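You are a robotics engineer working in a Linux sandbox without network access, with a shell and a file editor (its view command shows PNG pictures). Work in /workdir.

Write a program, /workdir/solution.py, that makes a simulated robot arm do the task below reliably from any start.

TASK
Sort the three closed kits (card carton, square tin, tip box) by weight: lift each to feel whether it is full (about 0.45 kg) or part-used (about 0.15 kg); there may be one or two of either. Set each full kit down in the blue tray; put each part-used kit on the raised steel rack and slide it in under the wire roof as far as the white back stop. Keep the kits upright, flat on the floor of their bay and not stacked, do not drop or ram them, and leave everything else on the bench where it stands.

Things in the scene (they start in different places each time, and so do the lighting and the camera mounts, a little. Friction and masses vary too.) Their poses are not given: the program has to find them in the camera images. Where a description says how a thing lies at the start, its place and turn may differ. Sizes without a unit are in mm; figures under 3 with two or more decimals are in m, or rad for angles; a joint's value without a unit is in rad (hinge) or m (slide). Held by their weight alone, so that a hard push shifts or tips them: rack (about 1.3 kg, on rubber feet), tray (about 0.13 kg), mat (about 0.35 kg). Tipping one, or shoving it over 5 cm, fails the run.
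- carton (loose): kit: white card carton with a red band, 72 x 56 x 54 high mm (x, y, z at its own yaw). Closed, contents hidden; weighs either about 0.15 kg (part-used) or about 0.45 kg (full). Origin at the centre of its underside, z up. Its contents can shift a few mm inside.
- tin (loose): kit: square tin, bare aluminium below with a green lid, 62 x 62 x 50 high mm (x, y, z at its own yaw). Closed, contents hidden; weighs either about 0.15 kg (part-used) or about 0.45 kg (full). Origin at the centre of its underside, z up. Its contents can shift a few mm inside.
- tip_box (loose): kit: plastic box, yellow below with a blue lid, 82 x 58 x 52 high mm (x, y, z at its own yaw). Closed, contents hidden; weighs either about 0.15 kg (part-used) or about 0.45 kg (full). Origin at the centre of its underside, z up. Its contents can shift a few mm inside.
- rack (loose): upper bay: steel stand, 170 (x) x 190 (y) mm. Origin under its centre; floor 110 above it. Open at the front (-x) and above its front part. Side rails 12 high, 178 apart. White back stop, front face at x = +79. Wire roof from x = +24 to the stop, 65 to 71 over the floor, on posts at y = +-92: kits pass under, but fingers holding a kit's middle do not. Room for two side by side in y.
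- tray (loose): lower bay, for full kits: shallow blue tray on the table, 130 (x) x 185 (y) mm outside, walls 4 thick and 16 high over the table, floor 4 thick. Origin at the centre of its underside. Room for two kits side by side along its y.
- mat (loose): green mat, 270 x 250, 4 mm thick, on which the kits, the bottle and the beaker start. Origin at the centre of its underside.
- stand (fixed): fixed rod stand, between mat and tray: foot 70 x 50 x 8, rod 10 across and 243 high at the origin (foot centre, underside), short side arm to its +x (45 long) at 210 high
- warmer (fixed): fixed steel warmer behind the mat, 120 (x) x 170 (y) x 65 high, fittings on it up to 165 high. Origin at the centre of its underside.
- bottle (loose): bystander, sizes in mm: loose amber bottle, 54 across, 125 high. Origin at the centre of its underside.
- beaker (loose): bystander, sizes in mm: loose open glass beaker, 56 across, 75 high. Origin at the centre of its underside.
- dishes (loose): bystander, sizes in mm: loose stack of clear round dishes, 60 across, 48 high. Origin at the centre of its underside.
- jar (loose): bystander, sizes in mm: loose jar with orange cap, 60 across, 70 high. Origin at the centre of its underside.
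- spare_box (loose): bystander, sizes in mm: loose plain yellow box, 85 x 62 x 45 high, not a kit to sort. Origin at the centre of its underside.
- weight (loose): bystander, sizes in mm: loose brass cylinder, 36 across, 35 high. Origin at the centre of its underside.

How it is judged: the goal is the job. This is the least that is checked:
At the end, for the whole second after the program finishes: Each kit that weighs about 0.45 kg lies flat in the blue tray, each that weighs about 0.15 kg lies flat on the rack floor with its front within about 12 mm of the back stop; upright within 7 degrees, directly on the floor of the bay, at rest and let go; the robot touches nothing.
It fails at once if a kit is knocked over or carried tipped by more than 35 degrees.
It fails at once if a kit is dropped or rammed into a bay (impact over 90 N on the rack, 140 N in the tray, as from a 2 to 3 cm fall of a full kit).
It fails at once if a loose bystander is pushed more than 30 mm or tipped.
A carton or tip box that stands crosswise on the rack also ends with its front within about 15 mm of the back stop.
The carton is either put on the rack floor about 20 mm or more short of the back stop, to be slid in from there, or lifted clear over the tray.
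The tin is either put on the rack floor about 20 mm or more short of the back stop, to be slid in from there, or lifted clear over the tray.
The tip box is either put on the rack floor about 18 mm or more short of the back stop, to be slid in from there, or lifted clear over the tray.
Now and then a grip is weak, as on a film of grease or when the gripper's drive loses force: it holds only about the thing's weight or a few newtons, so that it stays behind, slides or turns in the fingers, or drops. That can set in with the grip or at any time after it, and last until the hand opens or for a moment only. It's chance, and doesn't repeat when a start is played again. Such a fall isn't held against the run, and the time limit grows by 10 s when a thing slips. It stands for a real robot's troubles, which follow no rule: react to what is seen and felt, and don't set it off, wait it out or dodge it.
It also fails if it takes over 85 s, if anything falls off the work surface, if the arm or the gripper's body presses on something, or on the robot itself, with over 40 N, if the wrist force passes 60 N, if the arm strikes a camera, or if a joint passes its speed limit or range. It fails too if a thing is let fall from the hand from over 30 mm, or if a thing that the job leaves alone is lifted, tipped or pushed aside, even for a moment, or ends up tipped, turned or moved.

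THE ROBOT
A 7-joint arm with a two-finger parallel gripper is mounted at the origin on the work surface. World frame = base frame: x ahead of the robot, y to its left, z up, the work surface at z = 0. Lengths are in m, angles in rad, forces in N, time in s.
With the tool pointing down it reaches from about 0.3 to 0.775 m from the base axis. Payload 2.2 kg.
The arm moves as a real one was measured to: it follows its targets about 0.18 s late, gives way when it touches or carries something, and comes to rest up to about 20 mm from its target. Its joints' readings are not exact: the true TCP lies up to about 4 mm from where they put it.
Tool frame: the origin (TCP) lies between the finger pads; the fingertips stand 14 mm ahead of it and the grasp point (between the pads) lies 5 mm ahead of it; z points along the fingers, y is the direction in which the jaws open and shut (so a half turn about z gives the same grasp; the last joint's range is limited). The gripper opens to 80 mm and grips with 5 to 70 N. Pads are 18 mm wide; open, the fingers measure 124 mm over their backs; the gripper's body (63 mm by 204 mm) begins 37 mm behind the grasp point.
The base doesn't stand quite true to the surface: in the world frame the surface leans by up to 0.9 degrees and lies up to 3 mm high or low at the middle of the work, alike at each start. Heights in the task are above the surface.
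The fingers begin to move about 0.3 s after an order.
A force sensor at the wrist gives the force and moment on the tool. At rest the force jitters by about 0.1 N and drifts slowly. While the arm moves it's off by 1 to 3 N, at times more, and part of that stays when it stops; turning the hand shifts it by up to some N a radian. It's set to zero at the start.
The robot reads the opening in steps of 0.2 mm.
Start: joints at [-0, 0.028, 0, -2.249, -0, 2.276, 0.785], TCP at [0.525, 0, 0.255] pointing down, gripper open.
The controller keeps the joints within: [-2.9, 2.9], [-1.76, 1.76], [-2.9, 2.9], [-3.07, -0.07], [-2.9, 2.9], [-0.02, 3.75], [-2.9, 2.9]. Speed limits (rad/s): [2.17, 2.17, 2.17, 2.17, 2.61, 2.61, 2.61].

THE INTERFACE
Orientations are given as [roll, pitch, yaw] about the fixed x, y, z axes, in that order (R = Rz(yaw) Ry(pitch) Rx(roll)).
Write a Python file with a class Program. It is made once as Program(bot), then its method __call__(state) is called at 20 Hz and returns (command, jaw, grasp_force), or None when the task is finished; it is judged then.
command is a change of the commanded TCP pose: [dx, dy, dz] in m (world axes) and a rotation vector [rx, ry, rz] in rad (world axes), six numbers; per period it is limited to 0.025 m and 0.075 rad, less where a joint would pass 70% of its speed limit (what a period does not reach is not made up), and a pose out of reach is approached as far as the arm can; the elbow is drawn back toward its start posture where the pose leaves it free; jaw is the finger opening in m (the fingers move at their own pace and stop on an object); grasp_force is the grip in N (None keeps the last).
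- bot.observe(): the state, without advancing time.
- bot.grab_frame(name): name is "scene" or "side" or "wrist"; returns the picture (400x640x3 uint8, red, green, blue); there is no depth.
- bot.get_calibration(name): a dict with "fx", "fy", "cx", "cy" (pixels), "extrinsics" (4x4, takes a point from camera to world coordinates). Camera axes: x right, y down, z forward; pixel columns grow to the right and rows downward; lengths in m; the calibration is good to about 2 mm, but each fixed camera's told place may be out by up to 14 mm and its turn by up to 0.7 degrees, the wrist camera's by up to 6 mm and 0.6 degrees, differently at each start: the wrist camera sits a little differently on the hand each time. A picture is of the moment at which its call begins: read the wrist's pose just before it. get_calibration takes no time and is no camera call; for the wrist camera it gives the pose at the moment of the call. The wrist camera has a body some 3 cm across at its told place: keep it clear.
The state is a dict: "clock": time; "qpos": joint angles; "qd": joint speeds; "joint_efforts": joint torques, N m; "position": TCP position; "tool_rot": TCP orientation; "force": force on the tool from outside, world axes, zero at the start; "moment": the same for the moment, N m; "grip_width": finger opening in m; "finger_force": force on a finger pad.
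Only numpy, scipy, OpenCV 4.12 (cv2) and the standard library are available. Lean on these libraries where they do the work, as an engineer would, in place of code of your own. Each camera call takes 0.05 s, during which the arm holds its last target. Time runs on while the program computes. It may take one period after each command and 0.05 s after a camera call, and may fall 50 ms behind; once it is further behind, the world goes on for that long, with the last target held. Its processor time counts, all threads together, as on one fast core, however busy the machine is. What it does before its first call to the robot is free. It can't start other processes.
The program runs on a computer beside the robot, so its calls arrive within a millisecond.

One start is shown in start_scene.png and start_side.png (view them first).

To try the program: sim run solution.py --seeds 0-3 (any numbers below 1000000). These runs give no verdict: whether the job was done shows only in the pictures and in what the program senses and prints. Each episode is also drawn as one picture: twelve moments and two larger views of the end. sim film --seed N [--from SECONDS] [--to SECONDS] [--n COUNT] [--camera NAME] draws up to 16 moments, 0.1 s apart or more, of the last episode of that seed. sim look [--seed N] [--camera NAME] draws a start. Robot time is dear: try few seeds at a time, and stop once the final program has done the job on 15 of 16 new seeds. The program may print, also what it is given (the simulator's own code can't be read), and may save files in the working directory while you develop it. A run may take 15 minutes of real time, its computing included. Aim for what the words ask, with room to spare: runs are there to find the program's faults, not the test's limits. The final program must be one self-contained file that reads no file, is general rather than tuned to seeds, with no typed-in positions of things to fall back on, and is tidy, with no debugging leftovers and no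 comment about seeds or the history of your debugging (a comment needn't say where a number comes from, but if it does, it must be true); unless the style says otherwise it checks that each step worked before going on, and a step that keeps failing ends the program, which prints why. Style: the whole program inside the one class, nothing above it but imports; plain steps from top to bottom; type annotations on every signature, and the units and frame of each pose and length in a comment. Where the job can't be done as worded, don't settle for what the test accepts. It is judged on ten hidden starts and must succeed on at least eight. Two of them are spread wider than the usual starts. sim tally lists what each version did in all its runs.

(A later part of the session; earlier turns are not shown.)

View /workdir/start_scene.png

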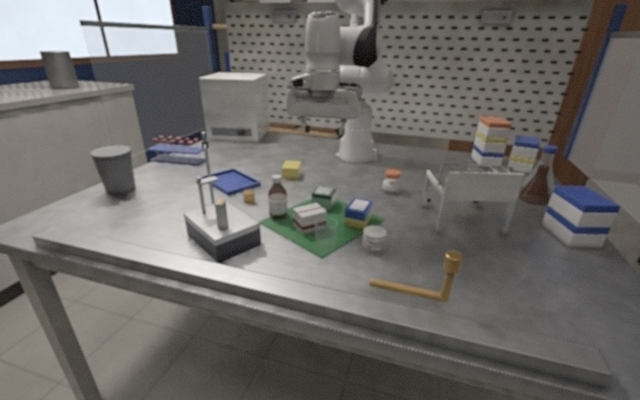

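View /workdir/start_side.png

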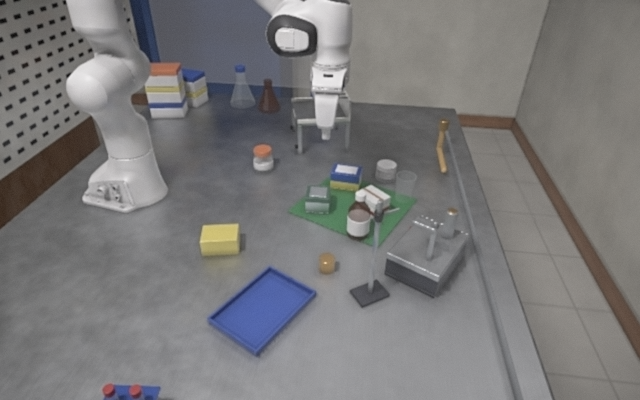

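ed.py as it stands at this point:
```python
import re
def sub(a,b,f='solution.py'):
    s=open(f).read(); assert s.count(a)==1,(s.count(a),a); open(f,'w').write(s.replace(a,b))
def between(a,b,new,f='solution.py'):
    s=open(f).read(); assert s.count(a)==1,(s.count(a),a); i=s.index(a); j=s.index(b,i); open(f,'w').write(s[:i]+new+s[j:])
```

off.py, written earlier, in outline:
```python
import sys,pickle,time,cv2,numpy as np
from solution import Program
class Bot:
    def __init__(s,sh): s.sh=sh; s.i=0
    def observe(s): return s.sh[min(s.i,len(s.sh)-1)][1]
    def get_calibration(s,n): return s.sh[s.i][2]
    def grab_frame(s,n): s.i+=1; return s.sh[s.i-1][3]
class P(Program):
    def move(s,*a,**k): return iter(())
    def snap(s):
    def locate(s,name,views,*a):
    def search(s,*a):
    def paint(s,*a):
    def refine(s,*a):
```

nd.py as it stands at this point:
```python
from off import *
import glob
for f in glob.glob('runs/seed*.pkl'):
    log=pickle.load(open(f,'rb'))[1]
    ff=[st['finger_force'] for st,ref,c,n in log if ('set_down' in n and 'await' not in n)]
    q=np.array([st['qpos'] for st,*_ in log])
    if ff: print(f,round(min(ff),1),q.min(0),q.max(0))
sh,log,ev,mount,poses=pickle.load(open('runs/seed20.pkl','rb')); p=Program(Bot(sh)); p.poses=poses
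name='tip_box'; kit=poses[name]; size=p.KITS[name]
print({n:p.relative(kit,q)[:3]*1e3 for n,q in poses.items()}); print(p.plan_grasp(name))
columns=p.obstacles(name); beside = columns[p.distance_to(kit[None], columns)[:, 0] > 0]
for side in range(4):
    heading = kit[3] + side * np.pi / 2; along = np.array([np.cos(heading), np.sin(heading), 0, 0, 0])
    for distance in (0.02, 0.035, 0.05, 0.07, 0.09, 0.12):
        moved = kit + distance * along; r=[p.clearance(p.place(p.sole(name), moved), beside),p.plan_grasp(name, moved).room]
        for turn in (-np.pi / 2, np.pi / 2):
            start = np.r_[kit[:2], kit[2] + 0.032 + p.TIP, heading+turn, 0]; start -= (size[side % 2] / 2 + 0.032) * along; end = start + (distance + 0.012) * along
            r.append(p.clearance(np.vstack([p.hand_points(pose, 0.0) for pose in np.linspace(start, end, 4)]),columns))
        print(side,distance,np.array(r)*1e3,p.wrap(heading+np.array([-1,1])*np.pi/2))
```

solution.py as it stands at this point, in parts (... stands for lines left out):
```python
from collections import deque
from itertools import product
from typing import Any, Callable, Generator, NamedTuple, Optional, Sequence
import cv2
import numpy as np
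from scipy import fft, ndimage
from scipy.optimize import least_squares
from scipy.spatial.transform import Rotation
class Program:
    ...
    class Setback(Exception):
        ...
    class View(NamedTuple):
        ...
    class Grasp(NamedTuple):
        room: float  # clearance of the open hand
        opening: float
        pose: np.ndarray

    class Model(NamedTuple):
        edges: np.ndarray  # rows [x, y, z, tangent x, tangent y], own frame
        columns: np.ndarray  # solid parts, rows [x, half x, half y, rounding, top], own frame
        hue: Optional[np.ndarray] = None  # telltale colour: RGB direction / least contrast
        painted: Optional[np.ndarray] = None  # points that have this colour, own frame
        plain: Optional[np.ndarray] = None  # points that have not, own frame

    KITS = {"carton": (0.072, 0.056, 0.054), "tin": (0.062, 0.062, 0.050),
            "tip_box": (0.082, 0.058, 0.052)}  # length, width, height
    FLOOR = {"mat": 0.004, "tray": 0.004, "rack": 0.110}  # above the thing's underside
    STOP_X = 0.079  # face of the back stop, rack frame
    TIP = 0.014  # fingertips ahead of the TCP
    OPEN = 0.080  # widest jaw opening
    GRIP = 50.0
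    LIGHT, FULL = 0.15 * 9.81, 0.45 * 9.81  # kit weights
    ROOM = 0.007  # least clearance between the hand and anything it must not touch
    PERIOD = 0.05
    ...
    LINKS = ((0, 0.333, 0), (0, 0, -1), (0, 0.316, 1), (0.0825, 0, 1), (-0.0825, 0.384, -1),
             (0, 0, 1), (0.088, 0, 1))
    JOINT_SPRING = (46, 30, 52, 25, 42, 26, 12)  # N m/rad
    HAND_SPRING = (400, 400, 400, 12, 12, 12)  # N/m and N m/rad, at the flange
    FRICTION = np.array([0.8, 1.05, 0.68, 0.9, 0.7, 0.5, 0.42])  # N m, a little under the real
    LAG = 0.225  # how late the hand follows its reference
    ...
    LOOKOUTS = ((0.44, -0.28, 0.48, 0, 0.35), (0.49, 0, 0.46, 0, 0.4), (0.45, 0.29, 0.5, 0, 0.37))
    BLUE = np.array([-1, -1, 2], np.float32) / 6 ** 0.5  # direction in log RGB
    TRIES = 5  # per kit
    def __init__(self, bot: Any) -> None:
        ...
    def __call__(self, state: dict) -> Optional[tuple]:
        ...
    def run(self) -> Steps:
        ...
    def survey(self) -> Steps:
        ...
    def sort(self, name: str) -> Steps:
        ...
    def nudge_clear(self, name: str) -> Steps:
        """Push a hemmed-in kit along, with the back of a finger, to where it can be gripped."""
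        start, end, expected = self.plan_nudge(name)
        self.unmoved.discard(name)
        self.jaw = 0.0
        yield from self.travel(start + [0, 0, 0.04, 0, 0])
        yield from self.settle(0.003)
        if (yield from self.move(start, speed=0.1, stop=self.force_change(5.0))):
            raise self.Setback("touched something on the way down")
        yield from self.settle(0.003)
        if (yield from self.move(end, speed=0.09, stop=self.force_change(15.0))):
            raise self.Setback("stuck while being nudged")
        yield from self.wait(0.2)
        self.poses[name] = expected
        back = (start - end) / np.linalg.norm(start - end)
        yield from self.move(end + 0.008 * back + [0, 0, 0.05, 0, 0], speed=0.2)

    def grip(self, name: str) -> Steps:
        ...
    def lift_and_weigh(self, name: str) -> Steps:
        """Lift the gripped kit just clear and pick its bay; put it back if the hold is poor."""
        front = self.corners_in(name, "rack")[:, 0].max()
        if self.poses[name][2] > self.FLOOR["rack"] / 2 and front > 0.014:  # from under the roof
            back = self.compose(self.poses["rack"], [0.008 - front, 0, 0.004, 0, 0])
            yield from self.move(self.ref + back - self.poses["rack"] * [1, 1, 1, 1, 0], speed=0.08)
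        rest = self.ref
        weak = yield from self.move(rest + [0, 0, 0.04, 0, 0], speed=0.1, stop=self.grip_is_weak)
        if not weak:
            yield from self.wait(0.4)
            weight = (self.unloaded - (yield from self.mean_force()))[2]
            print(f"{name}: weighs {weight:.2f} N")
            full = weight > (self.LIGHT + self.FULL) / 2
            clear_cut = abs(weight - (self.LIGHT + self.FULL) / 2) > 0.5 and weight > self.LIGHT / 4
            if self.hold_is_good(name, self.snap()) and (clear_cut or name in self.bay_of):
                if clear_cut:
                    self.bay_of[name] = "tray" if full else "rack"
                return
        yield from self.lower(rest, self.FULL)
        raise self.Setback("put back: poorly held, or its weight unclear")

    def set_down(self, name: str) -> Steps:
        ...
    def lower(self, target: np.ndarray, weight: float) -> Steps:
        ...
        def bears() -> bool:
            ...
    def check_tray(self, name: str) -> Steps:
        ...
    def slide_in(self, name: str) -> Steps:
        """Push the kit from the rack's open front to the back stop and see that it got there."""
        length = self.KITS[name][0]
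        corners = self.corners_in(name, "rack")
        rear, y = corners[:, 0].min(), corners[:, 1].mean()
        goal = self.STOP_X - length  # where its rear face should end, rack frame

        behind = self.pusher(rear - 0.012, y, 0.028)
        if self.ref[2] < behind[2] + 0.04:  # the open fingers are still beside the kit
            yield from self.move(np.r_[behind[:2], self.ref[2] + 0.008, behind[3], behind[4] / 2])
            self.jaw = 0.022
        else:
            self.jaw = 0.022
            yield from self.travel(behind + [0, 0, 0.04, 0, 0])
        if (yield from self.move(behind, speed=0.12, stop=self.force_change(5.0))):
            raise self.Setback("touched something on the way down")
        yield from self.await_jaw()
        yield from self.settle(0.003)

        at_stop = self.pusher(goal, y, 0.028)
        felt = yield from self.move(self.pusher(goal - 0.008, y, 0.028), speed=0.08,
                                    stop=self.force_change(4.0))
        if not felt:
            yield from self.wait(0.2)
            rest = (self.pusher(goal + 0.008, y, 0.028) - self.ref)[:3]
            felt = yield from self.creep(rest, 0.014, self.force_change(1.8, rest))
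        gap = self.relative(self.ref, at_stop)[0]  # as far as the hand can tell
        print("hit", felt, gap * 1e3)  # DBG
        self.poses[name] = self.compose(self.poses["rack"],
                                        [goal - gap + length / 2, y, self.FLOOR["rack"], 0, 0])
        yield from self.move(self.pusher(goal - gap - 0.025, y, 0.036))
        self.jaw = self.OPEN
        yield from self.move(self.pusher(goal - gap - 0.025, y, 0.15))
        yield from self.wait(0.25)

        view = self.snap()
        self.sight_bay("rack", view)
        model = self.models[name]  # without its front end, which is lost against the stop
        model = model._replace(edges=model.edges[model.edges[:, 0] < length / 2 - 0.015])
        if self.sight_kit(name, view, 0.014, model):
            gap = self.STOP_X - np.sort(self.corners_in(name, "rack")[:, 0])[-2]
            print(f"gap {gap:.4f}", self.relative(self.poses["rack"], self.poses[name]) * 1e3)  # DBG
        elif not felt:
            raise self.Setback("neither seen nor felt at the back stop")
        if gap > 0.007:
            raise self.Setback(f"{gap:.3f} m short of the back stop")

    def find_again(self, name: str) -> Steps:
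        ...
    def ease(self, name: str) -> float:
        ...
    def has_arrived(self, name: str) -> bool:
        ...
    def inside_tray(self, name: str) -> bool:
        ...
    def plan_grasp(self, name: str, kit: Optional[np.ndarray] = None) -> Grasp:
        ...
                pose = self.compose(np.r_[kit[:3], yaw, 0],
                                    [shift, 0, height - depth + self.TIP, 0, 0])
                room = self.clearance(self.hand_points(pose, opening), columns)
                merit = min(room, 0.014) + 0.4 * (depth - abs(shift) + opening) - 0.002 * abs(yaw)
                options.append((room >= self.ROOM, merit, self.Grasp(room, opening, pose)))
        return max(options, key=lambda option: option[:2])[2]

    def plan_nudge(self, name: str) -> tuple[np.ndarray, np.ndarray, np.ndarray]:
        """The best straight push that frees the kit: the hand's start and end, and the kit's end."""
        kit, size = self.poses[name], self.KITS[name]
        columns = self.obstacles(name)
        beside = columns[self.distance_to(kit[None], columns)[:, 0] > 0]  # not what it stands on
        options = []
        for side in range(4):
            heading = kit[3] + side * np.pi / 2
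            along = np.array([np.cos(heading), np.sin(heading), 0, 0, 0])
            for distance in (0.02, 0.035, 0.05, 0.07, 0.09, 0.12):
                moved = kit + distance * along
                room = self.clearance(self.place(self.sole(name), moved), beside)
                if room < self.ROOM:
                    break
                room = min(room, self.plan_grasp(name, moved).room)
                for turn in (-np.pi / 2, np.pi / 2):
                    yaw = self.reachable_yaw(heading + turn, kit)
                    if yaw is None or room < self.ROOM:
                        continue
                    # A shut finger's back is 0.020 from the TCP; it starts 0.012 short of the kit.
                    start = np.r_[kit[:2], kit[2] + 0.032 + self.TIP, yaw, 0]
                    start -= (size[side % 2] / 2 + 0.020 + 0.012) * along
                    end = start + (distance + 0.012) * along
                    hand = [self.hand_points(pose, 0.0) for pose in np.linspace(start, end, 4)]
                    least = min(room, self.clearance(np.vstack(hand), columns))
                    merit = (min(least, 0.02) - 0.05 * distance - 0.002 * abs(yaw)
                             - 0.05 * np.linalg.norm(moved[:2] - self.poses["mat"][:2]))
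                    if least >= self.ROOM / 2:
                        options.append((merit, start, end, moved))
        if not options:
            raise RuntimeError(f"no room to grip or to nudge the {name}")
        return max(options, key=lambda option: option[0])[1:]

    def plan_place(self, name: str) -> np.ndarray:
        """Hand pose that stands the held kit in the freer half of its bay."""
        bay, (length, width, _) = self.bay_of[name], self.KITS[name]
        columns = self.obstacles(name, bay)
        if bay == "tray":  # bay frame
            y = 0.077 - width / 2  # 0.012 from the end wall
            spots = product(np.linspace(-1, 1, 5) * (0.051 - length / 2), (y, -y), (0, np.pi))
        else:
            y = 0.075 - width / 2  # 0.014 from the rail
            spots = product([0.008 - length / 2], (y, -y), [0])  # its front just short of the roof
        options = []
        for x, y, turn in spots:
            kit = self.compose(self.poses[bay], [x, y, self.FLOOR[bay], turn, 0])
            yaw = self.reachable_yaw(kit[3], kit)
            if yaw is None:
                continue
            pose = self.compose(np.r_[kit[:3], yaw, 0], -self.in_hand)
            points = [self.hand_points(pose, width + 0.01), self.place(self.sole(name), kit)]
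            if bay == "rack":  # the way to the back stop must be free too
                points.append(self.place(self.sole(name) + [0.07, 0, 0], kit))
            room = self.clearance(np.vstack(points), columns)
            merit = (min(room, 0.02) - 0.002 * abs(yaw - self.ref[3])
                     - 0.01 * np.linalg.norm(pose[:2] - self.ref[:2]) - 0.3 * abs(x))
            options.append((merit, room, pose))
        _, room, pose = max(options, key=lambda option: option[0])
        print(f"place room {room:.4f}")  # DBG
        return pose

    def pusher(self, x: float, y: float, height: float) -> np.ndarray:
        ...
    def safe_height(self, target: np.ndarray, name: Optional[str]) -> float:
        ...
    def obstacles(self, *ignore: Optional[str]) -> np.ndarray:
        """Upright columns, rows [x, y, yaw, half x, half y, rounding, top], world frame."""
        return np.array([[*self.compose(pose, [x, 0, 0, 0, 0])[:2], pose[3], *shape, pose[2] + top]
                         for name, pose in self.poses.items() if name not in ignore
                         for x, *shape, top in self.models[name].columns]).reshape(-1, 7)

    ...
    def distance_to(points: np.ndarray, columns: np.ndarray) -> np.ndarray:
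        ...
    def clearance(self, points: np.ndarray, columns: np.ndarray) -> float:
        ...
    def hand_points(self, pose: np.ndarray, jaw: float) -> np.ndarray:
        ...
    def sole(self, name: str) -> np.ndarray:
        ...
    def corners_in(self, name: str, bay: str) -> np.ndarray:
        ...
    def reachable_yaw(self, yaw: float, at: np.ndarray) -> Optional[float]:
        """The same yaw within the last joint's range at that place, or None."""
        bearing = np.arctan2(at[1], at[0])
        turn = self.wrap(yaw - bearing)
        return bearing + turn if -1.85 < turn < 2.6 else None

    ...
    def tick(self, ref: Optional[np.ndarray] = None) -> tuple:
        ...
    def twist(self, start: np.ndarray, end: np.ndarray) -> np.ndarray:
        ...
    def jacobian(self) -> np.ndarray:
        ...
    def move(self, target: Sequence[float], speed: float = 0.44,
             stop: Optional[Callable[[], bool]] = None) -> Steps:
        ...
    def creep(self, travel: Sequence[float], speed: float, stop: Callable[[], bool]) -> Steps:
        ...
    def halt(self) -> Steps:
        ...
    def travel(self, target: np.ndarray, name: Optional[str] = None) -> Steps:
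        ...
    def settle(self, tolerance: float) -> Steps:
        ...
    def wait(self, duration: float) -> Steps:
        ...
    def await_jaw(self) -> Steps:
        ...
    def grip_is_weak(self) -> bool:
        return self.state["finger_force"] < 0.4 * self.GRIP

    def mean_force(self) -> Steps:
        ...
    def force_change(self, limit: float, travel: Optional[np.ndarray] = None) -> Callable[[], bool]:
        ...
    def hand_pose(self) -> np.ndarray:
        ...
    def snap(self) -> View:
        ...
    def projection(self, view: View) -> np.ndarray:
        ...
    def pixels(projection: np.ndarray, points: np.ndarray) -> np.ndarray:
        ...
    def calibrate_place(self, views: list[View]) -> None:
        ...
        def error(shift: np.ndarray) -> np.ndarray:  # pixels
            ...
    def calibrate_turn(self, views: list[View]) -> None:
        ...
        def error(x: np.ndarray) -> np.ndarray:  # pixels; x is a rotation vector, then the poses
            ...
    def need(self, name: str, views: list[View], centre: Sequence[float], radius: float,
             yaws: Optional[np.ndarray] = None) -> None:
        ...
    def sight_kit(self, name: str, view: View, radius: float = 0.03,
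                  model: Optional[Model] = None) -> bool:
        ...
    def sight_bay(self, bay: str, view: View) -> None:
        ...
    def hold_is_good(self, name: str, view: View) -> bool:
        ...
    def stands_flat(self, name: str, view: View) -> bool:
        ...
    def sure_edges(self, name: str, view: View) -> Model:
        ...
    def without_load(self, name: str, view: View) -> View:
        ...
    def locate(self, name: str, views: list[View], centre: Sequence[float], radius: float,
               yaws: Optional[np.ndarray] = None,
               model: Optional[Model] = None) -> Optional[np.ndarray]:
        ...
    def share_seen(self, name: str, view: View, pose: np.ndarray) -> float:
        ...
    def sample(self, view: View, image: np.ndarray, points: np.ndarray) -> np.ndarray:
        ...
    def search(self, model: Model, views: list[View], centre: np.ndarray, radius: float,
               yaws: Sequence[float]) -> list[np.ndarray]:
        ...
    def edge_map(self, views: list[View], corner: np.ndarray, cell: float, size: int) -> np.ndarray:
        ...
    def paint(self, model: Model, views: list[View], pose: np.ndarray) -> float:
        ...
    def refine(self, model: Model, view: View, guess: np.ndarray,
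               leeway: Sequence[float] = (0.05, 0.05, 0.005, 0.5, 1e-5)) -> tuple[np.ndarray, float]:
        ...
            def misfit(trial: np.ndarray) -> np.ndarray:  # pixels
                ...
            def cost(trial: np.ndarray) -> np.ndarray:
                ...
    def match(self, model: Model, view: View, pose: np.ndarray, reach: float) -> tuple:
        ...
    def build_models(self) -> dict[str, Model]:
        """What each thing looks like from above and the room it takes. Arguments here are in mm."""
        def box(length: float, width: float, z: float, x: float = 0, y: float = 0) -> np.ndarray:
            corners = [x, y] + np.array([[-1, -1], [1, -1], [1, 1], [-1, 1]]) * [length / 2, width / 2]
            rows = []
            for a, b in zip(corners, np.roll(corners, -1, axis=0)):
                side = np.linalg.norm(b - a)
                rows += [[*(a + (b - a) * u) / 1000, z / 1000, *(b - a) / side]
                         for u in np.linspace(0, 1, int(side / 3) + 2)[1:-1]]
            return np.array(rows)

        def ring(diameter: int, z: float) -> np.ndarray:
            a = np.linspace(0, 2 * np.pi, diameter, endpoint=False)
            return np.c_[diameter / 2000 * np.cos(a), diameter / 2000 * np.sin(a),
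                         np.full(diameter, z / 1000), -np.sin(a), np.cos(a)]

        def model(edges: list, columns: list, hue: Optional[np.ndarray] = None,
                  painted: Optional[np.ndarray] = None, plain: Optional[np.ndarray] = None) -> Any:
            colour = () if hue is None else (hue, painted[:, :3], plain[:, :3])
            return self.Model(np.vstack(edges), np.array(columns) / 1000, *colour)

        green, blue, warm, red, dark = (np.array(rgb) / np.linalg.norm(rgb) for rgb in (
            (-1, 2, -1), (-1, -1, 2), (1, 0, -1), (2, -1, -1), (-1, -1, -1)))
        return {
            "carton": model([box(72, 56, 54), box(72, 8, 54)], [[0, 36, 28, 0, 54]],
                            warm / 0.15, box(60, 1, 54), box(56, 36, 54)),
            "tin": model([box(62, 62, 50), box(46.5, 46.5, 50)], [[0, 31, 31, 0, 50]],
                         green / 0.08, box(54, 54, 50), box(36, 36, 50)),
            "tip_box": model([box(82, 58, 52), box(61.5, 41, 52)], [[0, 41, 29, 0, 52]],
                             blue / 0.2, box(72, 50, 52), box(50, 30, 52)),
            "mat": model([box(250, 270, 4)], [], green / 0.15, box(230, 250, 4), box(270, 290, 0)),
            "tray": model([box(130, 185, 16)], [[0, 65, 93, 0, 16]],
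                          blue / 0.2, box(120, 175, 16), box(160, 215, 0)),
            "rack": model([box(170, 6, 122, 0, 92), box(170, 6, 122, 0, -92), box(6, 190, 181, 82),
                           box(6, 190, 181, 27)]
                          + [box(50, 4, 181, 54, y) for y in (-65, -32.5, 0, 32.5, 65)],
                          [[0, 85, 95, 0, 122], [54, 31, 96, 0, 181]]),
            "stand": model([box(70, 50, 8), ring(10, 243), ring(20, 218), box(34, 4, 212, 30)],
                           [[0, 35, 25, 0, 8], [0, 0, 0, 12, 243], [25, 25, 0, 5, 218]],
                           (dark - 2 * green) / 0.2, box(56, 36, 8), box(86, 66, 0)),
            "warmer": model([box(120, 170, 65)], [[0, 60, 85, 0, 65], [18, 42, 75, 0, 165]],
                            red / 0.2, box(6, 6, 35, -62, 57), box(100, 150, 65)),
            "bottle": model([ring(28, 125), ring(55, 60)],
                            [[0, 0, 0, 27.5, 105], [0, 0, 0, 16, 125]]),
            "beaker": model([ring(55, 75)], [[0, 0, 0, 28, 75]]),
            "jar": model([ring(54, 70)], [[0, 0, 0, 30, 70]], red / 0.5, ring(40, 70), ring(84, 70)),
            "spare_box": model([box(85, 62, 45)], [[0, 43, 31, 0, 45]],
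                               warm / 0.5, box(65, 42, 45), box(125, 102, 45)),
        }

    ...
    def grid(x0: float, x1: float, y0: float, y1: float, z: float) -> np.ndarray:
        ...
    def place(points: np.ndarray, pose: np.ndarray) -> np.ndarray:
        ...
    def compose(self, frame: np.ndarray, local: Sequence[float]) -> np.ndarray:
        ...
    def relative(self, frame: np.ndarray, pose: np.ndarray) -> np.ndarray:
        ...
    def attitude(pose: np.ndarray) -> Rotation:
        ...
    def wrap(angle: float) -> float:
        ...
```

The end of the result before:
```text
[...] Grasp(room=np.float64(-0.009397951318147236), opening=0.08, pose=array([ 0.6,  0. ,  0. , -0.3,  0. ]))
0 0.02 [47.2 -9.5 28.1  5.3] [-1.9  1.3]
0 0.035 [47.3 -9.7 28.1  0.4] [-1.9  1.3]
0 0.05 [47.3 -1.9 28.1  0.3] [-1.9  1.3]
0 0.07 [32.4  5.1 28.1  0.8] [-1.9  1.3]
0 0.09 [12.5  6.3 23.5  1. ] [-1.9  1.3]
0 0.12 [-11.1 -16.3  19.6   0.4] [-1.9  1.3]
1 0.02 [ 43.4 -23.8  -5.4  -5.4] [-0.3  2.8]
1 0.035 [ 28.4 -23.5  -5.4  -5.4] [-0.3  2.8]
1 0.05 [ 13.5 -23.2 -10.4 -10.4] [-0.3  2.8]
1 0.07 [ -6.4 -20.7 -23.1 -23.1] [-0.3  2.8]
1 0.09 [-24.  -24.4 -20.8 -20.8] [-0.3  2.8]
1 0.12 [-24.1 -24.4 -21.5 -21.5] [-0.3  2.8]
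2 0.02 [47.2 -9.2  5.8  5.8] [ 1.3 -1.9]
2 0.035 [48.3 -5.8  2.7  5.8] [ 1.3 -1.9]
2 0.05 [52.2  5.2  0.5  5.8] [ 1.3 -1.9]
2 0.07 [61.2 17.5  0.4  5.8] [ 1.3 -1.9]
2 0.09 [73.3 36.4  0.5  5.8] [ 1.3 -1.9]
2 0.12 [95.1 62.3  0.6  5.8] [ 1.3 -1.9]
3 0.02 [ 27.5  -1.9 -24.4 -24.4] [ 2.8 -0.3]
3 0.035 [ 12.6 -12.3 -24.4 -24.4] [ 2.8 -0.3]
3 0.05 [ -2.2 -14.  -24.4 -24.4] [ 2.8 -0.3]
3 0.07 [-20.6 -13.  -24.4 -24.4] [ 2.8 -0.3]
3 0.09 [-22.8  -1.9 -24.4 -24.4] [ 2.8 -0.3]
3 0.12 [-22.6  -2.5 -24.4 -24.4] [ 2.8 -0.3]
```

```bash
cd /workdir && python3 - <<'E'
from ed import *
sub('''        turn = self.wrap(yaw - bearing)
        return bearing + turn if -1.85 < turn < 2.6 else None''','''        turn = self.wrap(yaw - bearing - 0.785)  # from the middle of the joint's range
        return bearing + 0.785 + turn if abs(turn) < 2.78 else None''')
sub('''        yield from self.lower(rest, self.FULL)
        raise''','''        yield from self.move(rest, speed=0.05, stop=self.force_change(self.FULL + 3.0))
        yield from self.wait(0.2)
        raise''')
sub('< 0.4 * self.GRIP','< 0.7 * self.GRIP')
sub('''        model = model._replace(edges=model.edges[model.edges[:, 0] < length / 2 - 0.015])''','''        model = model._replace(edges=model.edges[model.edges[:, 0] < length / 2 - 0.015], hue=None)''')
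E
cat > lay.py <<'E'
from off import *
import glob
L={}
for f in glob.glob('data2/*.pkl')+glob.glob('runs/seed*.pkl'):
    if '100' in f: continue
    d=pickle.load(open(f,'rb')); sh=[s for s in d[0] if s[0]=='wrist']; p=P(Bot(sh)); p.txt=''
    list(p.survey()); L[f.split('seed')[1][:-4]]=p.poses
pickle.dump(L,open('layouts.pkl','wb'))
for k,q in L.items():
    m=q['mat'].copy(); m[3]=(m[3]+np.pi/4)%(np.pi/2)-np.pi/4
    print(k,m[:2]*1e3,round(m[3],2),*[f'{n[:3]} {p.relative(m,q[n])[:2]*1e3}{p.relative(m,q[n])[3] if n in p.KITS else 0:.1f}' for n in (*p.KITS,'bottle','beaker')])
E
OMP_NUM_THREADS=1 python3 lay.py | grep -v turn; python3 - <<'E'
import pickle
for s in (6,8):
  log=pickle.load(open(f'runs/seed{s}.pkl','rb'))[1]
  print([(round(st['clock'],2),round(st['finger_force'],1),n[-20:]) for st,ref,c,n in log if ('set_down' in n and 'await' not in n) and st['finger_force']<45])
E
```

```text
14 [539.8 -32.6] 0.2 car [56.9 -9.5]-0.1 tin [-65.9  78. ]-1.2 tip [-61.3 -79.6]0.2 bot [  82.7 -115.6]0.0 bea [ 96.3 114.9]0.0
7 [528.2  -4.5] 0.38 car [-73.  -66.4]0.5 tin [56.7 -8.3]-1.2 tip [-68.   62.9]-0.4 bot [  68.7 -101.3]0.0 bea [ 92.7 103.8]0.0
6 [503.  -74.5] -0.62 car [-62.9  62.2]-0.0 tin [-59.5 -70. ]0.4 tip [56.1 -2.3]-0.2 bot [  69.8 -101.4]0.0 bea [ 90.  106.3]0.0
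11 [481.1 -34.2] 0.09 car [-59.6 -61. ]0.2 tin [55.4 -1.1]-1.5 tip [-60.3  71.3]0.4 bot [  65.2 -114.3]0.0 bea [86.4 97.9]0.0
3 [ 499.6 -137.6] 0.13 car [-53.8 -69.8]-0.2 tin [54.4  4.7]-1.3 tip [-76.  81.]-0.4 bot [ 83.3 109.8]0.0 bea [  82.5 -103.7]0.0
8 [493.8   5.4] 0.12 car [-55.8  62.8]-0.2 tin [-77.8 -77.6]-0.1 tip [68.  -1.7]-0.3 bot [  74.4 -105.7]0.0 bea [87.7 97.2]0.0
12 [497.6 -52.6] 0.12 car [-74.1 -66.7]-0.4 tin [72.   6.8]-0.0 tip [-54.9  63.2]0.3 bot [81.3 98.4]0.0 bea [  64.8 -102.2]0.0
5 [495.8 -16.9] 0.13 car [-55.1  79.4]0.5 tin [-72.1 -62.9]-0.1 tip [54.5  8.1]-0.4 bot [  83.6 -112.7]0.0 bea [ 89.2 108.2]0.0
9 [528.7 -18. ] 0.19 car [74.9 -8.2]0.5 tin [-56.6 -62.2]-1.5 tip [-71.5  76.2]0.1 bot [ 66.9 -98.7]0.0 bea [95.7 99.7]0.0
13 [499.8  43.7] 0.25 car [-60.4 -62.1]0.0 tin [75.5 -8.7]0.1 tip [-72.2  74.3]0.1 bot [  69.6 -118.1]0.0 bea [90.6 96. ]0.0
4 [479.9  -2.8] -0.11 car [-63.2  66.6]-0.5 tin [69.4  9.1]0.4 tip [-73.1 -65.3]-0.4 bot [  81.5 -111.4]0.0 bea [82.1 98.9]0.0
10 [ 532.9 -134.2] 0.14 car [-57.8 -69.6]-0.1 tin [-76.2  72.7]1.1 tip [62.6  7.2]-0.1 bot [ 97.5 103.5]0.0 bea [  70.6 -102.2]0.0
20 [493.2  42.8] -0.17 car [-61.2 -68.7]-0.4 tin [-66.6  72.2]1.4 tip [75.  -9.3]-0.1 bot [ 93.1 109.8]0.0 bea [  81.1 -115.2]0.0
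21 [501.5  26.2] 0.27 car [-71. -71.]-0.5 tin [-66.5  73.6]-1.5 tip [63.8 -6.2]-0.3 bot [  69.4 -115.7]0.0 bea [ 91.1 106.4]0.0
17 [485.8   8.7] 0.09 car [-63.9  73.2]0.0 tin [-71.5 -65.8]-0.1 tip [72.  8.]0.3 bot [103.4 114.4]0.0 bea [  75.5 -103.1]0.0
19 [524.3 -11.6] -0.42 car [-76.6  61.8]-0.0 tin [62.   2.4]0.5 tip [-59.2 -69.9]-0.4 bot [  74.8 -102.2]0.0 bea [ 96.9 105.8]0.0
15 [497.5  18.8] 0.26 car [-58.6  69.9]-0.5 tin [75.1  3.6]0.5 tip [-58.2 -71.9]-0.3 bot [  67.6 -107.8]0.0 bea [100.  106.8]0.0
16 [572.5  38.8] 0.24 car [-54.6  66.4]-0.1 tin [69.7  0.7]-0.1 tip [-74.1 -73. ]0.2 bot [99.  99.8]0.0 bea [ 83.7 -99.4]0.0
18 [538.8  14.6] -0.06 car [67.6  0.8]-0.5 tin [-75.4  72.4]0.1 tip [-55.4 -78.6]0.4 bot [  84.3 -117.2]0.0 bea [100.2 102.3]0.0
[(45.32, 15.8, 'set_down/travel/move'), (45.37, 4.7, 'set_down/travel/move')]
[(14.14, 15.8, 'sort/set_down/move')]
```

```bash
cd /workdir && cat > mc.py <<'E'
from off import *
L=pickle.load(open('layouts.pkl','rb')); sh=pickle.load(open('runs/seed20.pkl','rb'))[0]
p=Program(Bot(sh)); rng=np.random.default_rng(int(sys.argv[1])); U=rng.uniform; fails=0; nud=0; N=int(sys.argv[2]); W=float(sys.argv[3]); T=[]; ML=[]
for it in range(N):
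    key=rng.choice(list(L)); p.poses={n:q.copy() for n,q in L[key].items()}
    m=p.poses['mat']; m[3]=(m[3]+np.pi/4)%(np.pi/2)-np.pi/4; m[2]=0
    for n in (*p.KITS,'bottle','beaker'): del p.poses[n]
    side=rng.choice([-1,1]); slots=[(-.066,.07),(-.066,-.07),(.065,0)]
    for n,(x,y) in zip([*rng.permutation(list(p.KITS)),'bottle','beaker'],slots+[(.085+.01*side,.107*side),(.085-.01*side,-.107*side)]):
        p.poses[str(n)]=p.compose(m,[x+U(-.012,.012)*W,y+U(-.01,.01)*W,.004,U(-.55,.55)*W,0])
    left=list(p.KITS); p.ref=np.array([.45,.29,.5,0,0])
    while left:
        n=max(left,key=p.ease)
        try:
            k=0
            while p.plan_grasp(n).room<(p.ROOM if k==0 else p.ROOM/2):
                t=time.time(); a,b,e=p.plan_nudge(n); T.append(time.time()-t); p.poses[n]=e+np.r_[rng.normal(0,.004,2),0,rng.normal(0,.1),0]; nud+=1; k+=1
                if k>3: raise RuntimeError('many')
            ML.append(k)
        except RuntimeError as e:
            fails+=1; print(it,key,left,n,e,k,p.poses[n][:2]*1e3,round(p.poses[n][3],2),round(p.plan_grasp(n).room*1e3),{o:p.relative(p.poses[n],q)[:2]*1e3 for o,q in p.poses.items() if np.linalg.norm((q-p.poses[n])[:2])<.22 and o not in('mat',n)}); break
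        left.remove(n); del p.poses[n]
print('fails',fails,'nudges',nud,'of',N,np.bincount(ML),max(T))
E
export OMP_NUM_THREADS=1; (python3 mc.py 1 100 1 > o1 & python3 mc.py 2 100 1.3 > o2; wait); cat o1 o2 | sed 's/array//g'
```

```text
6 6 ['tip_box'] tip_box no room to grip or to nudge the tip_box 0 [ 552.6 -111.3] -0.77 -24 {'stand': ([ 177. , -108.5]), 'bottle': ([  8.8, 104.5]), 'beaker': ([  24.6, -107.3])}
20 19 ['tip_box'] tip_box no room to grip or to nudge the tip_box 0 [584.1 -43.8] -0.86 -13 {'stand': ([ 140.4, -103.3]), 'warmer': ([148.7,  65.2]), 'bottle': ([-24.7, 115.2]), 'beaker': ([ 61.4, -85.9])}
21 7 ['tip_box'] tip_box no room to grip or to nudge the tip_box 0 [595.4  16. ] 0.18 -16 {'warmer': ([195.5,  71.2]), 'bottle': ([  3.9, 113.6]), 'beaker': ([  37. , -102.7])}
34 19 ['carton'] carton no room to grip or to nudge the carton 0 [593.  -37.7] -0.75 -17 {'stand': ([ 125.8, -128.7]), 'warmer': ([152.6,  37.8]), 'bottle': ([-11.8, 111.3]), 'beaker': ([  27.7, -101.3])}
36 7 ['tip_box'] tip_box no room to grip or to nudge the tip_box 0 [597.2  21.4] 0.13 -10 {'warmer': ([189. ,  76.5]), 'bottle': ([-12.2, 118.9]), 'beaker': ([  18.6, -108.1])}
44 6 ['carton'] carton no room to grip or to nudge the carton 0 [ 543.1 -111.1] -0.86 -20 {'stand': ([192.3, -85.5]), 'bottle': ([  4.9, 109.7]), 'beaker': ([ 39.1, -98.5])}
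54 19 ['tip_box'] tip_box no room to grip or to nudge the tip_box 0 [577.2 -41.6] -0.43 -22 {'stand': ([  92.3, -151.2]), 'warmer': ([169.5,  -1.2]), 'bottle': ([ 15.3, -91.7]), 'beaker': ([ 32. , 114.5])}
65 16 ['carton'] carton no room to grip or to nudge the carton 0 [524.4 -43.2] 0.27 2 {'stand': ([  25.6, -114.4]), 'bottle': ([140.9, -40.4])}
68 19 ['carton'] carton no room to grip or to nudge the carton 0 [591.7 -33.4] -0.22 -22 {'stand': ([  45.6, -178.6]), 'warmer': ([152.9, -48.5]), 'bottle': ([ -14.3, -104. ]), 'beaker': ([40.5, 89.2])}
83 16 ['tin'] tin no room to grip or to nudge the tin 0 [536.9 -48. ] 0.13 4 {'stand': ([  30.1, -103.1]), 'beaker': ([127.5, -12.5])}
86 18 ['tip_box'] tip_box no room to grip or to nudge the tip_box 0 [613.8   3. ] 0.36 -9 {'stand': ([  17.8, -157.6]), 'warmer': ([184.6, -36. ]), 'bottle': ([-43.8, -84.6]), 'beaker': ([68.9, 98.7])}
87 15 ['tip_box'] tip_box no room to grip or to nudge the tip_box 0 [568.1  41.8] 0.3 -20 {'warmer': ([193.2, -82.8]), 'bottle': ([ 33.5, 102.2]), 'beaker': ([   0.6, -108.9])}
94 19 ['carton'] carton no room to grip or to nudge the carton 0 [582.3 -33.6] -0.5 -14 {'stand': ([ 100.9, -154.6]), 'warmer': ([168.6,  -0.1]), 'bottle': ([ 24.8, 114.7]), 'beaker': ([  24.3, -104.3])}
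fails 13 nudges 53 of 100 [235  51   1] 0.16422057151794434
0 19 ['carton'] carton no room to grip or to nudge the carton 0 [578.9 -31.5] -0.33 -16 {'stand': ([  78.1, -170. ]), 'warmer': ([170.2, -28.6]), 'bottle': ([  -4. , -112.9]), 'beaker': ([ 43.9, 102.9])}
2 17 ['tip_box'] tip_box no room to grip or to nudge the tip_box 0 [551.9   7.4] -0.48 -1 {'bottle': ([-52.1, 108.7]), 'beaker': ([ 67.4, -64.8])}
9 7 ['tip_box'] tip_box no room to grip or to nudge the tip_box 0 [587.4  23.9] 0.37 -11 {'warmer': ([209.9,  23.6]), 'bottle': ([ 41.3, 109. ]), 'beaker': ([  -1.5, -119.5])}
10 8 ['carton'] carton no room to grip or to nudge the carton 0 [544.5  18. ] -0.53 -20 {'bottle': ([-18.6, 105.5]), 'beaker': ([101.2, -73.6])}
17 10 ['tip_box'] tip_box no room to grip or to nudge the tip_box 0 [ 605.1 -120.1] 0.63 -2 {'stand': ([ -85.3, -169.6]), 'warmer': ([202.6, -32.2]), 'bottle': ([ -50.6, -107.2]), 'beaker': ([69.2, 91. ])}
21 18 ['tip_box'] tip_box no room to grip or to nudge the tip_box 0 [608.9  -0. ] -0.01 -3 {'stand': ([  78.9, -137.2]), 'warmer': ([189.8,  36.9]), 'bottle': ([ 45.8, 116.7]), 'beaker': ([ -15.2, -100.5])}
25 18 ['carton'] carton no room to grip or to nudge the carton 0 [604.2   9.8] -0.3 -7 {'stand': ([ 122.1, -117.1]), 'warmer': ([178.9,  81.3]), 'bottle': ([ 45. , -95.5]), 'beaker': ([  4.5, 123.3])}
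32 19 ['tip_box'] tip_box no room to grip or to nudge the tip_box 0 [587.4 -32.1] -0.99 -8 {'stand': ([160.5, -93.4]), 'warmer': ([146.8,  74.7]), 'bottle': ([-45.5,  98.4]), 'beaker': ([ 83.5, -88. ])}
36 7 ['tip_box'] tip_box no room to grip or to nudge the tip_box 0 [590.8  21.6] 0.43 -1 {'warmer': ([208.8,  14.3]), 'bottle': ([ 48.5, 116.1]), 'beaker': ([  -6.1, -110.7])}
45 14 ['tip_box'] tip_box no room to grip or to nudge the tip_box 0 [601.3  -9.6] 0.75 6 {'stand': ([-105.5, -150.1]), 'bottle': ([69.9, 62.6]), 'beaker': ([ -44. , -105.7])}
59 6 ['carton'] carton no room to grip or to nudge the carton 0 [ 571.3 -115.1] -1.11 -22 {'stand': ([191.3, -58.4]), 'bottle': ([-26.1, 102.5]), 'beaker': ([  40.6, -100.1])}
68 18 ['tip_box'] tip_box no room to grip or to nudge the tip_box 0 [601.4   4.5] -0.7 -21 {'stand': ([156.7, -54.7]), 'warmer': ([132.2, 150.2]), 'bottle': ([-30.5, 108.4]), 'beaker': ([ 75.4, -59.2])}
71 19 ['tip_box'] tip_box no room to grip or to nudge the tip_box 1 [608.1 -50.8] -0.95 -5 {'stand': ([ 129.8, -105.4]), 'warmer': ([122.3,  63.1]), 'bottle': ([  48.3, -105.7]), 'beaker': ([-52.5, 107.3])}
72 16 ['carton'] carton no room to grip or to nudge the carton 0 [523.4 -47.2] 0.22 -2 {'stand': ([  33.3, -109.2]), 'beaker': ([147.8, -40.6])}
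74 18 ['tip_box'] tip_box no room to grip or to nudge the tip_box 0 [610.5   4. ] -0.06 -21 {'stand': ([  84.9, -136.8]), 'warmer': ([186.2,  43. ]), 'bottle': ([ 13.8, -90.7]), 'beaker': ([ 17.2, 124.2])}
76 19 ['carton'] carton no room to grip or to nudge the carton 1 [636.8 -43.2] -0.38 -5 {'stand': ([  28.1, -176.6]), 'warmer': ([113.2, -30.9]), 'bottle': ([ -58.6, -111.2]), 'beaker': ([-25.1,  80.5])}
78 9 ['tip_box'] tip_box no room to grip or to nudge the tip_box 0 [602.6   4.9] 0.76 6 {'stand': ([-107.8, -137.6]), 'warmer': ([ 177.5, -110.7]), 'bottle': ([ -70.6, -107.2]), 'beaker': ([57.5, 68.8])}
85 19 ['tip_box'] tip_box no room to grip or to nudge the tip_box 0 [570.8 -40.2] -0.66 -11 {'stand': ([ 129.7, -124. ]), 'warmer': ([171.4,  39.4]), 'bottle': ([ -0.1, 117.1]), 'beaker': ([ 46. , -94.2])}
89 13 ['tin'] tin no room to grip or to nudge the tin 0 [563.9  62.1] -0.35 3 {'warmer': ([117.7, 153.1]), 'bottle': ([-41.1,  92. ]), 'beaker': ([ 71.6, -69.4])}
90 19 ['tip_box'] tip_box no room to grip or to nudge the tip_box 0 [571.3 -39.1] -0.93 6 {'stand': ([159.1, -85.2]), 'warmer': ([154.8,  83.5]), 'bottle': ([ 73.6, -66.3]), 'beaker': ([-17. , 119.9])}
98 18 ['carton'] carton no room to grip or to nudge the carton 0 [592.9  22.2] -0.56 -24 {'stand': ([164.1, -86.5]), 'warmer': ([168.3, 119.9]), 'bottle': ([-16.6,  99.1]), 'beaker': ([  80. , -104.9])}
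fails 21 nudges 49 of 100 [235  41   3] 0.20155906677246094
```

```bash
cd /workdir && cat > wm.py <<'E'
from off import *
L=pickle.load(open('layouts.pkl','rb')); out=[]
for s in (16,19,18,6):
    sh=pickle.load(open(f'runs/seed{s}.pkl','rb'))[0]; p=P(Bot(sh)); p.txt=''; list(p.survey()); w=p.poses['warmer']; print(w*1e3)
    for i in (2,3,1):
        pr=p.projection(p.V[i]); c=p.pixels(pr,p.place(np.array([[0,0,.065]]),w))[0]
        if c[1]>20 and 50<c[0]<590: break
    else: i=2; pr=p.projection(p.V[i]); c=p.pixels(pr,p.place(np.array([[0,0,.065]]),w))[0]
    im=draw(p,p.V[i],sh[i][3]); x=int(np.clip(c[0]-120,0,400)); out.append(cv2.resize(im[:160,x:x+240],None,fx=3,fy=3,interpolation=cv2.INTER_CUBIC))
cv2.imwrite('m.png',np.vstack([np.hstack(out[:2]),np.hstack(out[2:])]))
a=np.hstack([cv2.imread('start_scene.png'),cv2.imread('start_side.png')]); cv2.imwrite('a.png',cv2.resize(a,None,fx=1900/a.shape[1],fy=1900/a.shape[1],interpolation=cv2.INTER_CUBIC))
E
OMP_NUM_THREADS=1 python3 wm.py
```

View /workdir/m.png

View /workdir/a.png

```text
turn [-11.9  -2.4  11. ] 15 0.6378215374111603
[ 733.4 -200.3   -1.8  -99.9    0. ]
turn [-9.9  7.5 19. ] 17 0.6259410242288762
[ 730.5 -113.9    0.9 -414.4   -0. ]
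turn [-10.9   1.8  15.1] 15 0.5978210012041648
[ 799.1   35.1   -1.1 -114.2    0. ]
turn [-6.5 -4.7  9.4] 14 0.5366271198235812
[ 774.  -228.2   -0.6 -627.7   -0. ]
```

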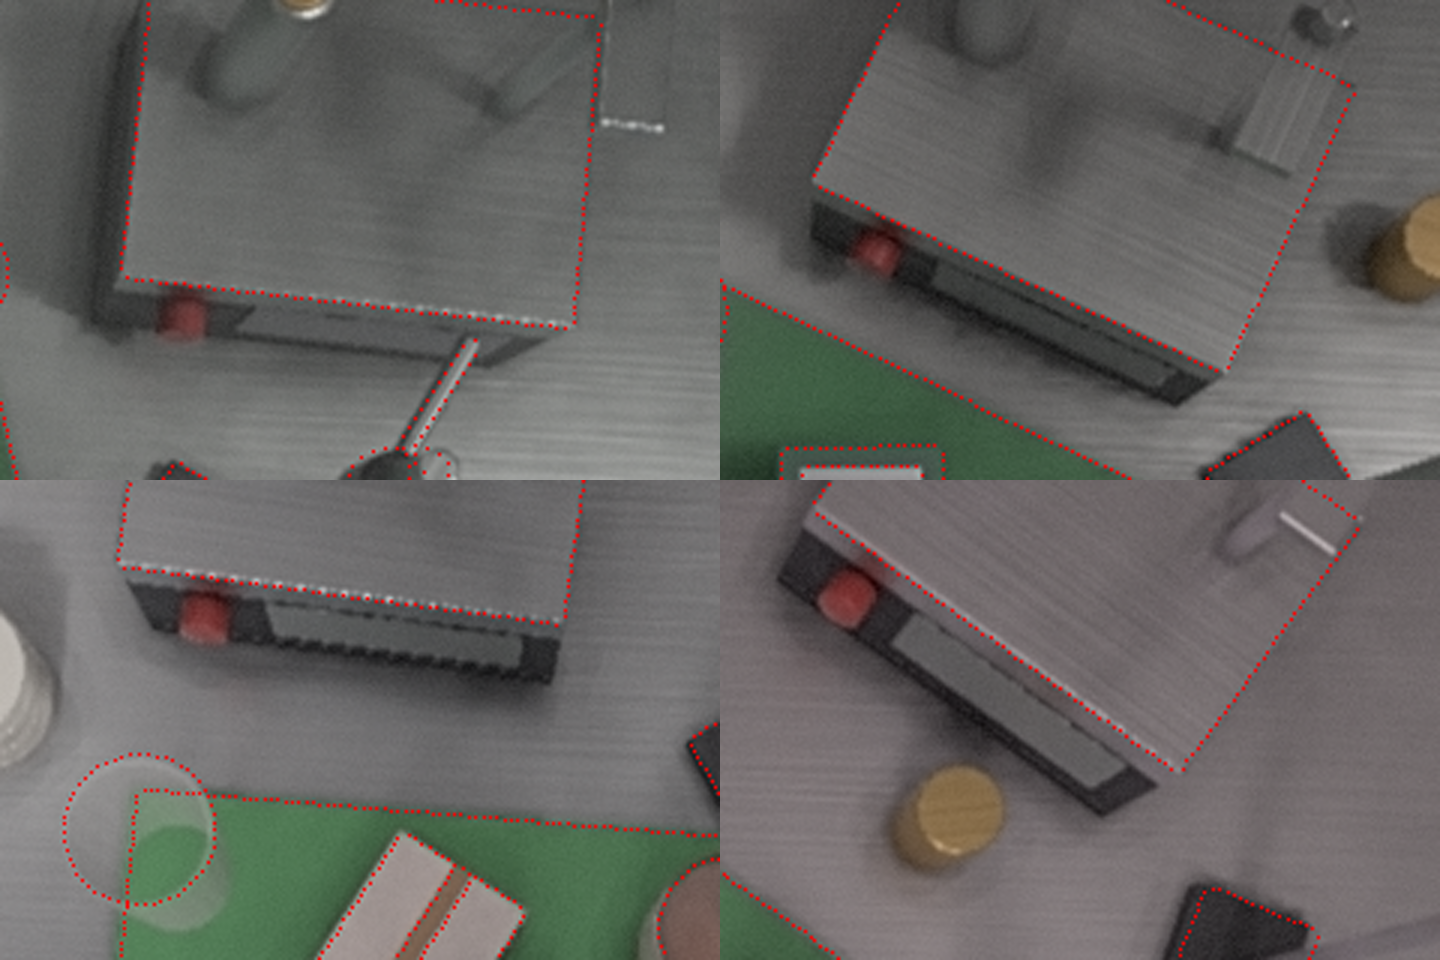

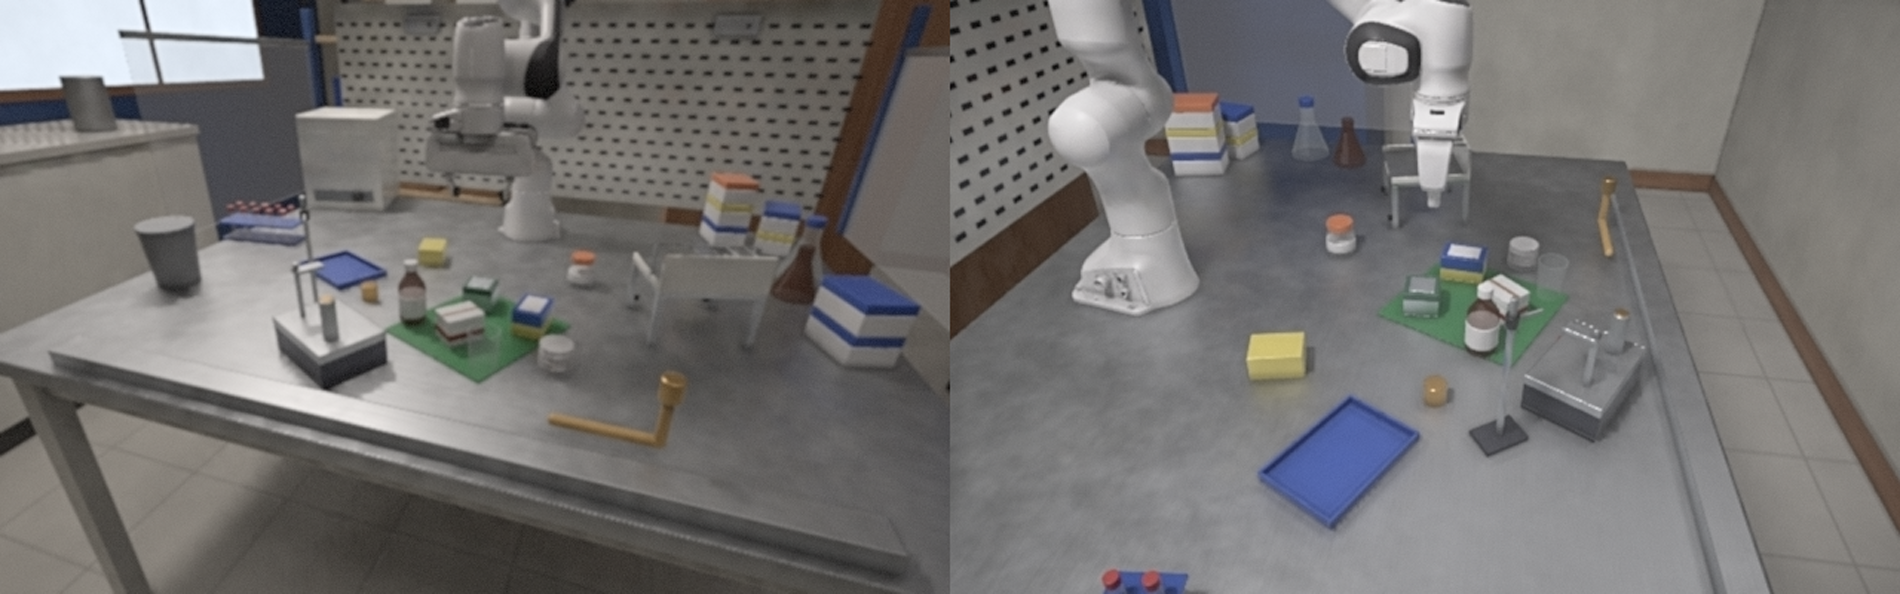

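```bash
cd /workdir && cat > e4.py <<'E'
from ed import *
import re
sub('rows [x, half x, half y, rounding, top], own frame','rows [x, y, half x, half y, rounding, top], own frame')
sub('[x, 0, 0, 0, 0])[:2], pose[3]','[x, y, 0, 0, 0])[:2], pose[3]')
sub('for x, *shape, top in','for x, y, *shape, top in')
for a,b in [('[[0, 36, 28, 0, 54]]','[[0, 0, 36, 28, 0, 54]]'),('[[0, 31, 31, 0, 50]]','[[0, 0, 31, 31, 0, 50]]'),('[[0, 41, 29, 0, 52]]','[[0, 0, 41, 29, 0, 52]]'),
 ('[[0, 65, 93, 0, 16]]','[[0, 0, 65, 93, 0, 16]]'),('[[0, 85, 95, 0, 122], [54, 31, 96, 0, 181]]','[[0, 0, 85, 95, 0, 122], [54, 0, 31, 96, 0, 181]]'),
 ('[[0, 35, 25, 0, 8], [0, 0, 0, 12, 243], [25, 25, 0, 5, 218]]','[[0, 0, 35, 25, 0, 8], [0, 0, 0, 0, 12, 243], [25, 0, 25, 0, 5, 218]]'),
 (' [[0, 60, 85, 0, 65], [18, 42, 75, 0, 165]],','\n                            [[0, 0, 60, 85, 0, 65], [30, 0, 30, 75, 0, 165],\n                             [0, -50, 24, 16, 0, 165]],'),
 ('[[0, 0, 0, 27.5, 105], [0, 0, 0, 16, 125]]','[[0, 0, 0, 0, 27.5, 105], [0, 0, 0, 0, 16, 125]]'),('[[0, 0, 0, 28, 75]]','[[0, 0, 0, 0, 28, 75]]'),
 ('[[0, 0, 0, 30, 70]], red','[[0, 0, 0, 0, 30, 70]],\n                         red'),('[[0, 43, 31, 0, 45]]','[[0, 0, 43, 31, 0, 45]]')]: sub(a,b)
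between('''    def plan_nudge(''','''    def plan_place(''','''    def plan_nudge(self, name: str) -> tuple[np.ndarray, np.ndarray, np.ndarray]:
        """The best straight push that frees the kit: the hand's start and end, the kit's end."""
        kit, size = self.poses[name], self.KITS[name]
        columns = self.obstacles(name)
        beside = columns[self.distance_to(kit[None], columns)[:, 0] > 0]  # not what it stands on
        options = []
        for side in range(4):
            heading = kit[3] + side * np.pi / 2
            along = np.array([np.cos(heading), np.sin(heading), 0, 0, 0])
            freeing = []  # (distance, room for the kit and for the grasp that follows)
            for distance in (0.02, 0.035, 0.05, 0.07, 0.09, 0.11, 0.13):
                room = self.clearance(self.place(self.sole(name), kit + distance * along), beside)
                if room < self.ROOM:
                    break
                room = min(room, self.plan_grasp(name, kit + distance * along).room)
                if room >= self.ROOM:
                    freeing.append((distance, room))
                if room >= 3 * self.ROOM:
                    break
            for (distance, room), turn in product(freeing, np.arange(24) * np.pi / 12):
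                yaw = self.reachable_yaw(heading - turn, kit)
                if yaw is None:
                    continue
                # The foremost point of the shut fingers starts 0.010 short of the kit's face.
                foremost = np.sign(np.round([np.cos(turn), np.sin(turn)], 3)) * [0.009, 0.020]
                start = self.compose(np.r_[kit[:3], yaw, 0], [*-foremost, 0.032 + self.TIP, 0, 0])
                start -= (size[side % 2] / 2 + 0.010) * along
                end, moved = start + (distance + 0.010) * along, kit + distance * along
                hand = [self.hand_points(pose, 0.0) for pose in np.linspace(start, end, 6)]
                gap = self.clearance(np.vstack(hand), columns)
                # A flat push, with the back of a finger, turns the kit least.
                merit = (min(gap, 0.02) + 0.3 * min(room, 0.02) - 0.008 * abs(np.cos(turn))
                         - 0.03 * distance - 0.002 * abs(yaw)
                         - 0.05 * np.linalg.norm(moved[:2] - self.poses["mat"][:2]))
                if gap >= self.ROOM / 2:
                    options.append((merit, start, end, moved))
        if not options:
            raise RuntimeError(f"no room to grip or to nudge the {name}")
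        return max(options, key=lambda option: option[0])[1:]

''')
sub('''Push a hemmed-in kit along, with the back of a finger, to''','''Push a hemmed-in kit along, with the fingers shut, to''')
E
python3 e4.py; python3 - <<'E'
from ed import *
sub("p.poses[n]=e+","G.append((p.clearance(np.vstack([p.hand_points(q,0.) for q in np.linspace(a,b,12)]),p.obstacles(n))*1e3,abs(np.cos(a[3]-np.arctan2(*(b-a)[1::-1]))),np.linalg.norm(b-a)*1e3,a[3])); p.poses[n]=e+","mc.py")
sub("T=[];","T=[]; G=[];","mc.py")
open('mc.py','a').write("print(np.percentile(G,[0,5,10,25,50,75,90,100],axis=0).T)\n")
E
export OMP_NUM_THREADS=1; (python3 mc.py 1 150 1 > o1 & python3 mc.py 2 150 1.3 > o2; wait); cat o1 o2 | sed 's/array//g'
```

```text
53 19 ['tip_box'] tip_box no room to grip or to nudge the tip_box 0 [577.2 -41.6] -0.43 -22 {'stand': ([  92.3, -151.2]), 'warmer': ([169.5,  -1.2]), 'bottle': ([ 15.3, -91.7]), 'beaker': ([ 32. , 114.5])}
70 16 ['carton'] carton no room to grip or to nudge the carton 1 [604.3 -30. ] 0.13 1 {'stand': ([ -39.4, -112.1]), 'warmer': ([ 105.6, -185.9]), 'bottle': ([ 67.9, -32.5]), 'beaker': ([ 69.7, 198.2])}
91 19 ['tin'] tin no room to grip or to nudge the tin 1 [596.3 -35.8] -0.58 0 {'stand': ([ 101.2, -151.1]), 'warmer': ([155. ,   8.8]), 'bottle': ([  1.7, 110.5]), 'beaker': ([  20.4, -107.7])}
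98 18 ['tip_box'] tip_box no room to grip or to nudge the tip_box 0 [611.7   2.9] 0.09 -21 {'stand': ([  61.4, -147.1]), 'warmer': ([189.6,  14.6]), 'bottle': ([ -18.9, -103.9]), 'beaker': ([ 45.1, 110.1])}
115 19 ['carton'] carton no room to grip or to nudge the carton 0 [574.2 -34.6] -0.93 -18 {'stand': ([160.8, -90.4]), 'warmer': ([156.8,  78.2]), 'bottle': ([ -3.9, 110.9]), 'beaker': ([ 59.4, -80.4])}
fails 5 nudges 105 of 150 [344  99   2] 0.5130455493927002
[[  4.6  10.5  13.2  16.1  17.   21.1  29.   29.5]
 [  0.    0.    0.    0.    0.    0.3   0.4   0.7]
 [ 30.   45.   51.   80.   80.  100.  120.  140. ]
 [ -2.2  -2.   -1.8  -1.6  -1.    1.5   2.1   2.6]]
14 10 ['carton'] carton no room to grip or to nudge the carton 2 [ 687.8 -121. ] -0.24 3 {'stand': ([  -6.2, -193. ]), 'warmer': ([ 74.7, 115.6]), 'bottle': ([ -45.1, -125.6]), 'beaker': ([-84.6,  84.9])}
44 14 ['tip_box'] tip_box no room to grip or to nudge the tip_box 0 [601.3  -9.6] 0.75 6 {'stand': ([-105.5, -150.1]), 'bottle': ([69.9, 62.6]), 'beaker': ([ -44. , -105.7])}
69 19 ['carton'] carton no room to grip or to nudge the carton 0 [600.8 -36.5] -0.62 -21 {'stand': ([ 102.6, -149.3]), 'warmer': ([150.5,  12.4]), 'bottle': ([-18.2,  90.6]), 'beaker': ([  34.8, -123.5])}
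84 19 ['tip_box'] tip_box no room to grip or to nudge the tip_box 0 [570.8 -40.2] -0.66 -11 {'stand': ([ 129.7, -124. ]), 'warmer': ([171.4,  39.4]), 'bottle': ([ -0.1, 117.1]), 'beaker': ([ 46. , -94.2])}
89 19 ['carton'] carton no room to grip or to nudge the carton 0 [596.2 -36. ] -0.15 -5 {'stand': ([  28.6, -179.4]), 'warmer': ([144.4, -56.8]), 'bottle': ([48.2, 90.2]), 'beaker': ([ -42. , -106.7])}
fails 5 nudges 87 of 150 [362  81   2] 0.6892993450164795
[[  5.    7.1  10.2  15.9  18.8  27.1  29.   36.9]
 [  0.    0.    0.    0.    0.    0.    0.4   1. ]
 [ 30.   30.   30.   45.  100.  120.  140.  140. ]
 [ -2.   -1.9  -1.7  -1.2   1.1   1.6   2.1   2.4]]
```

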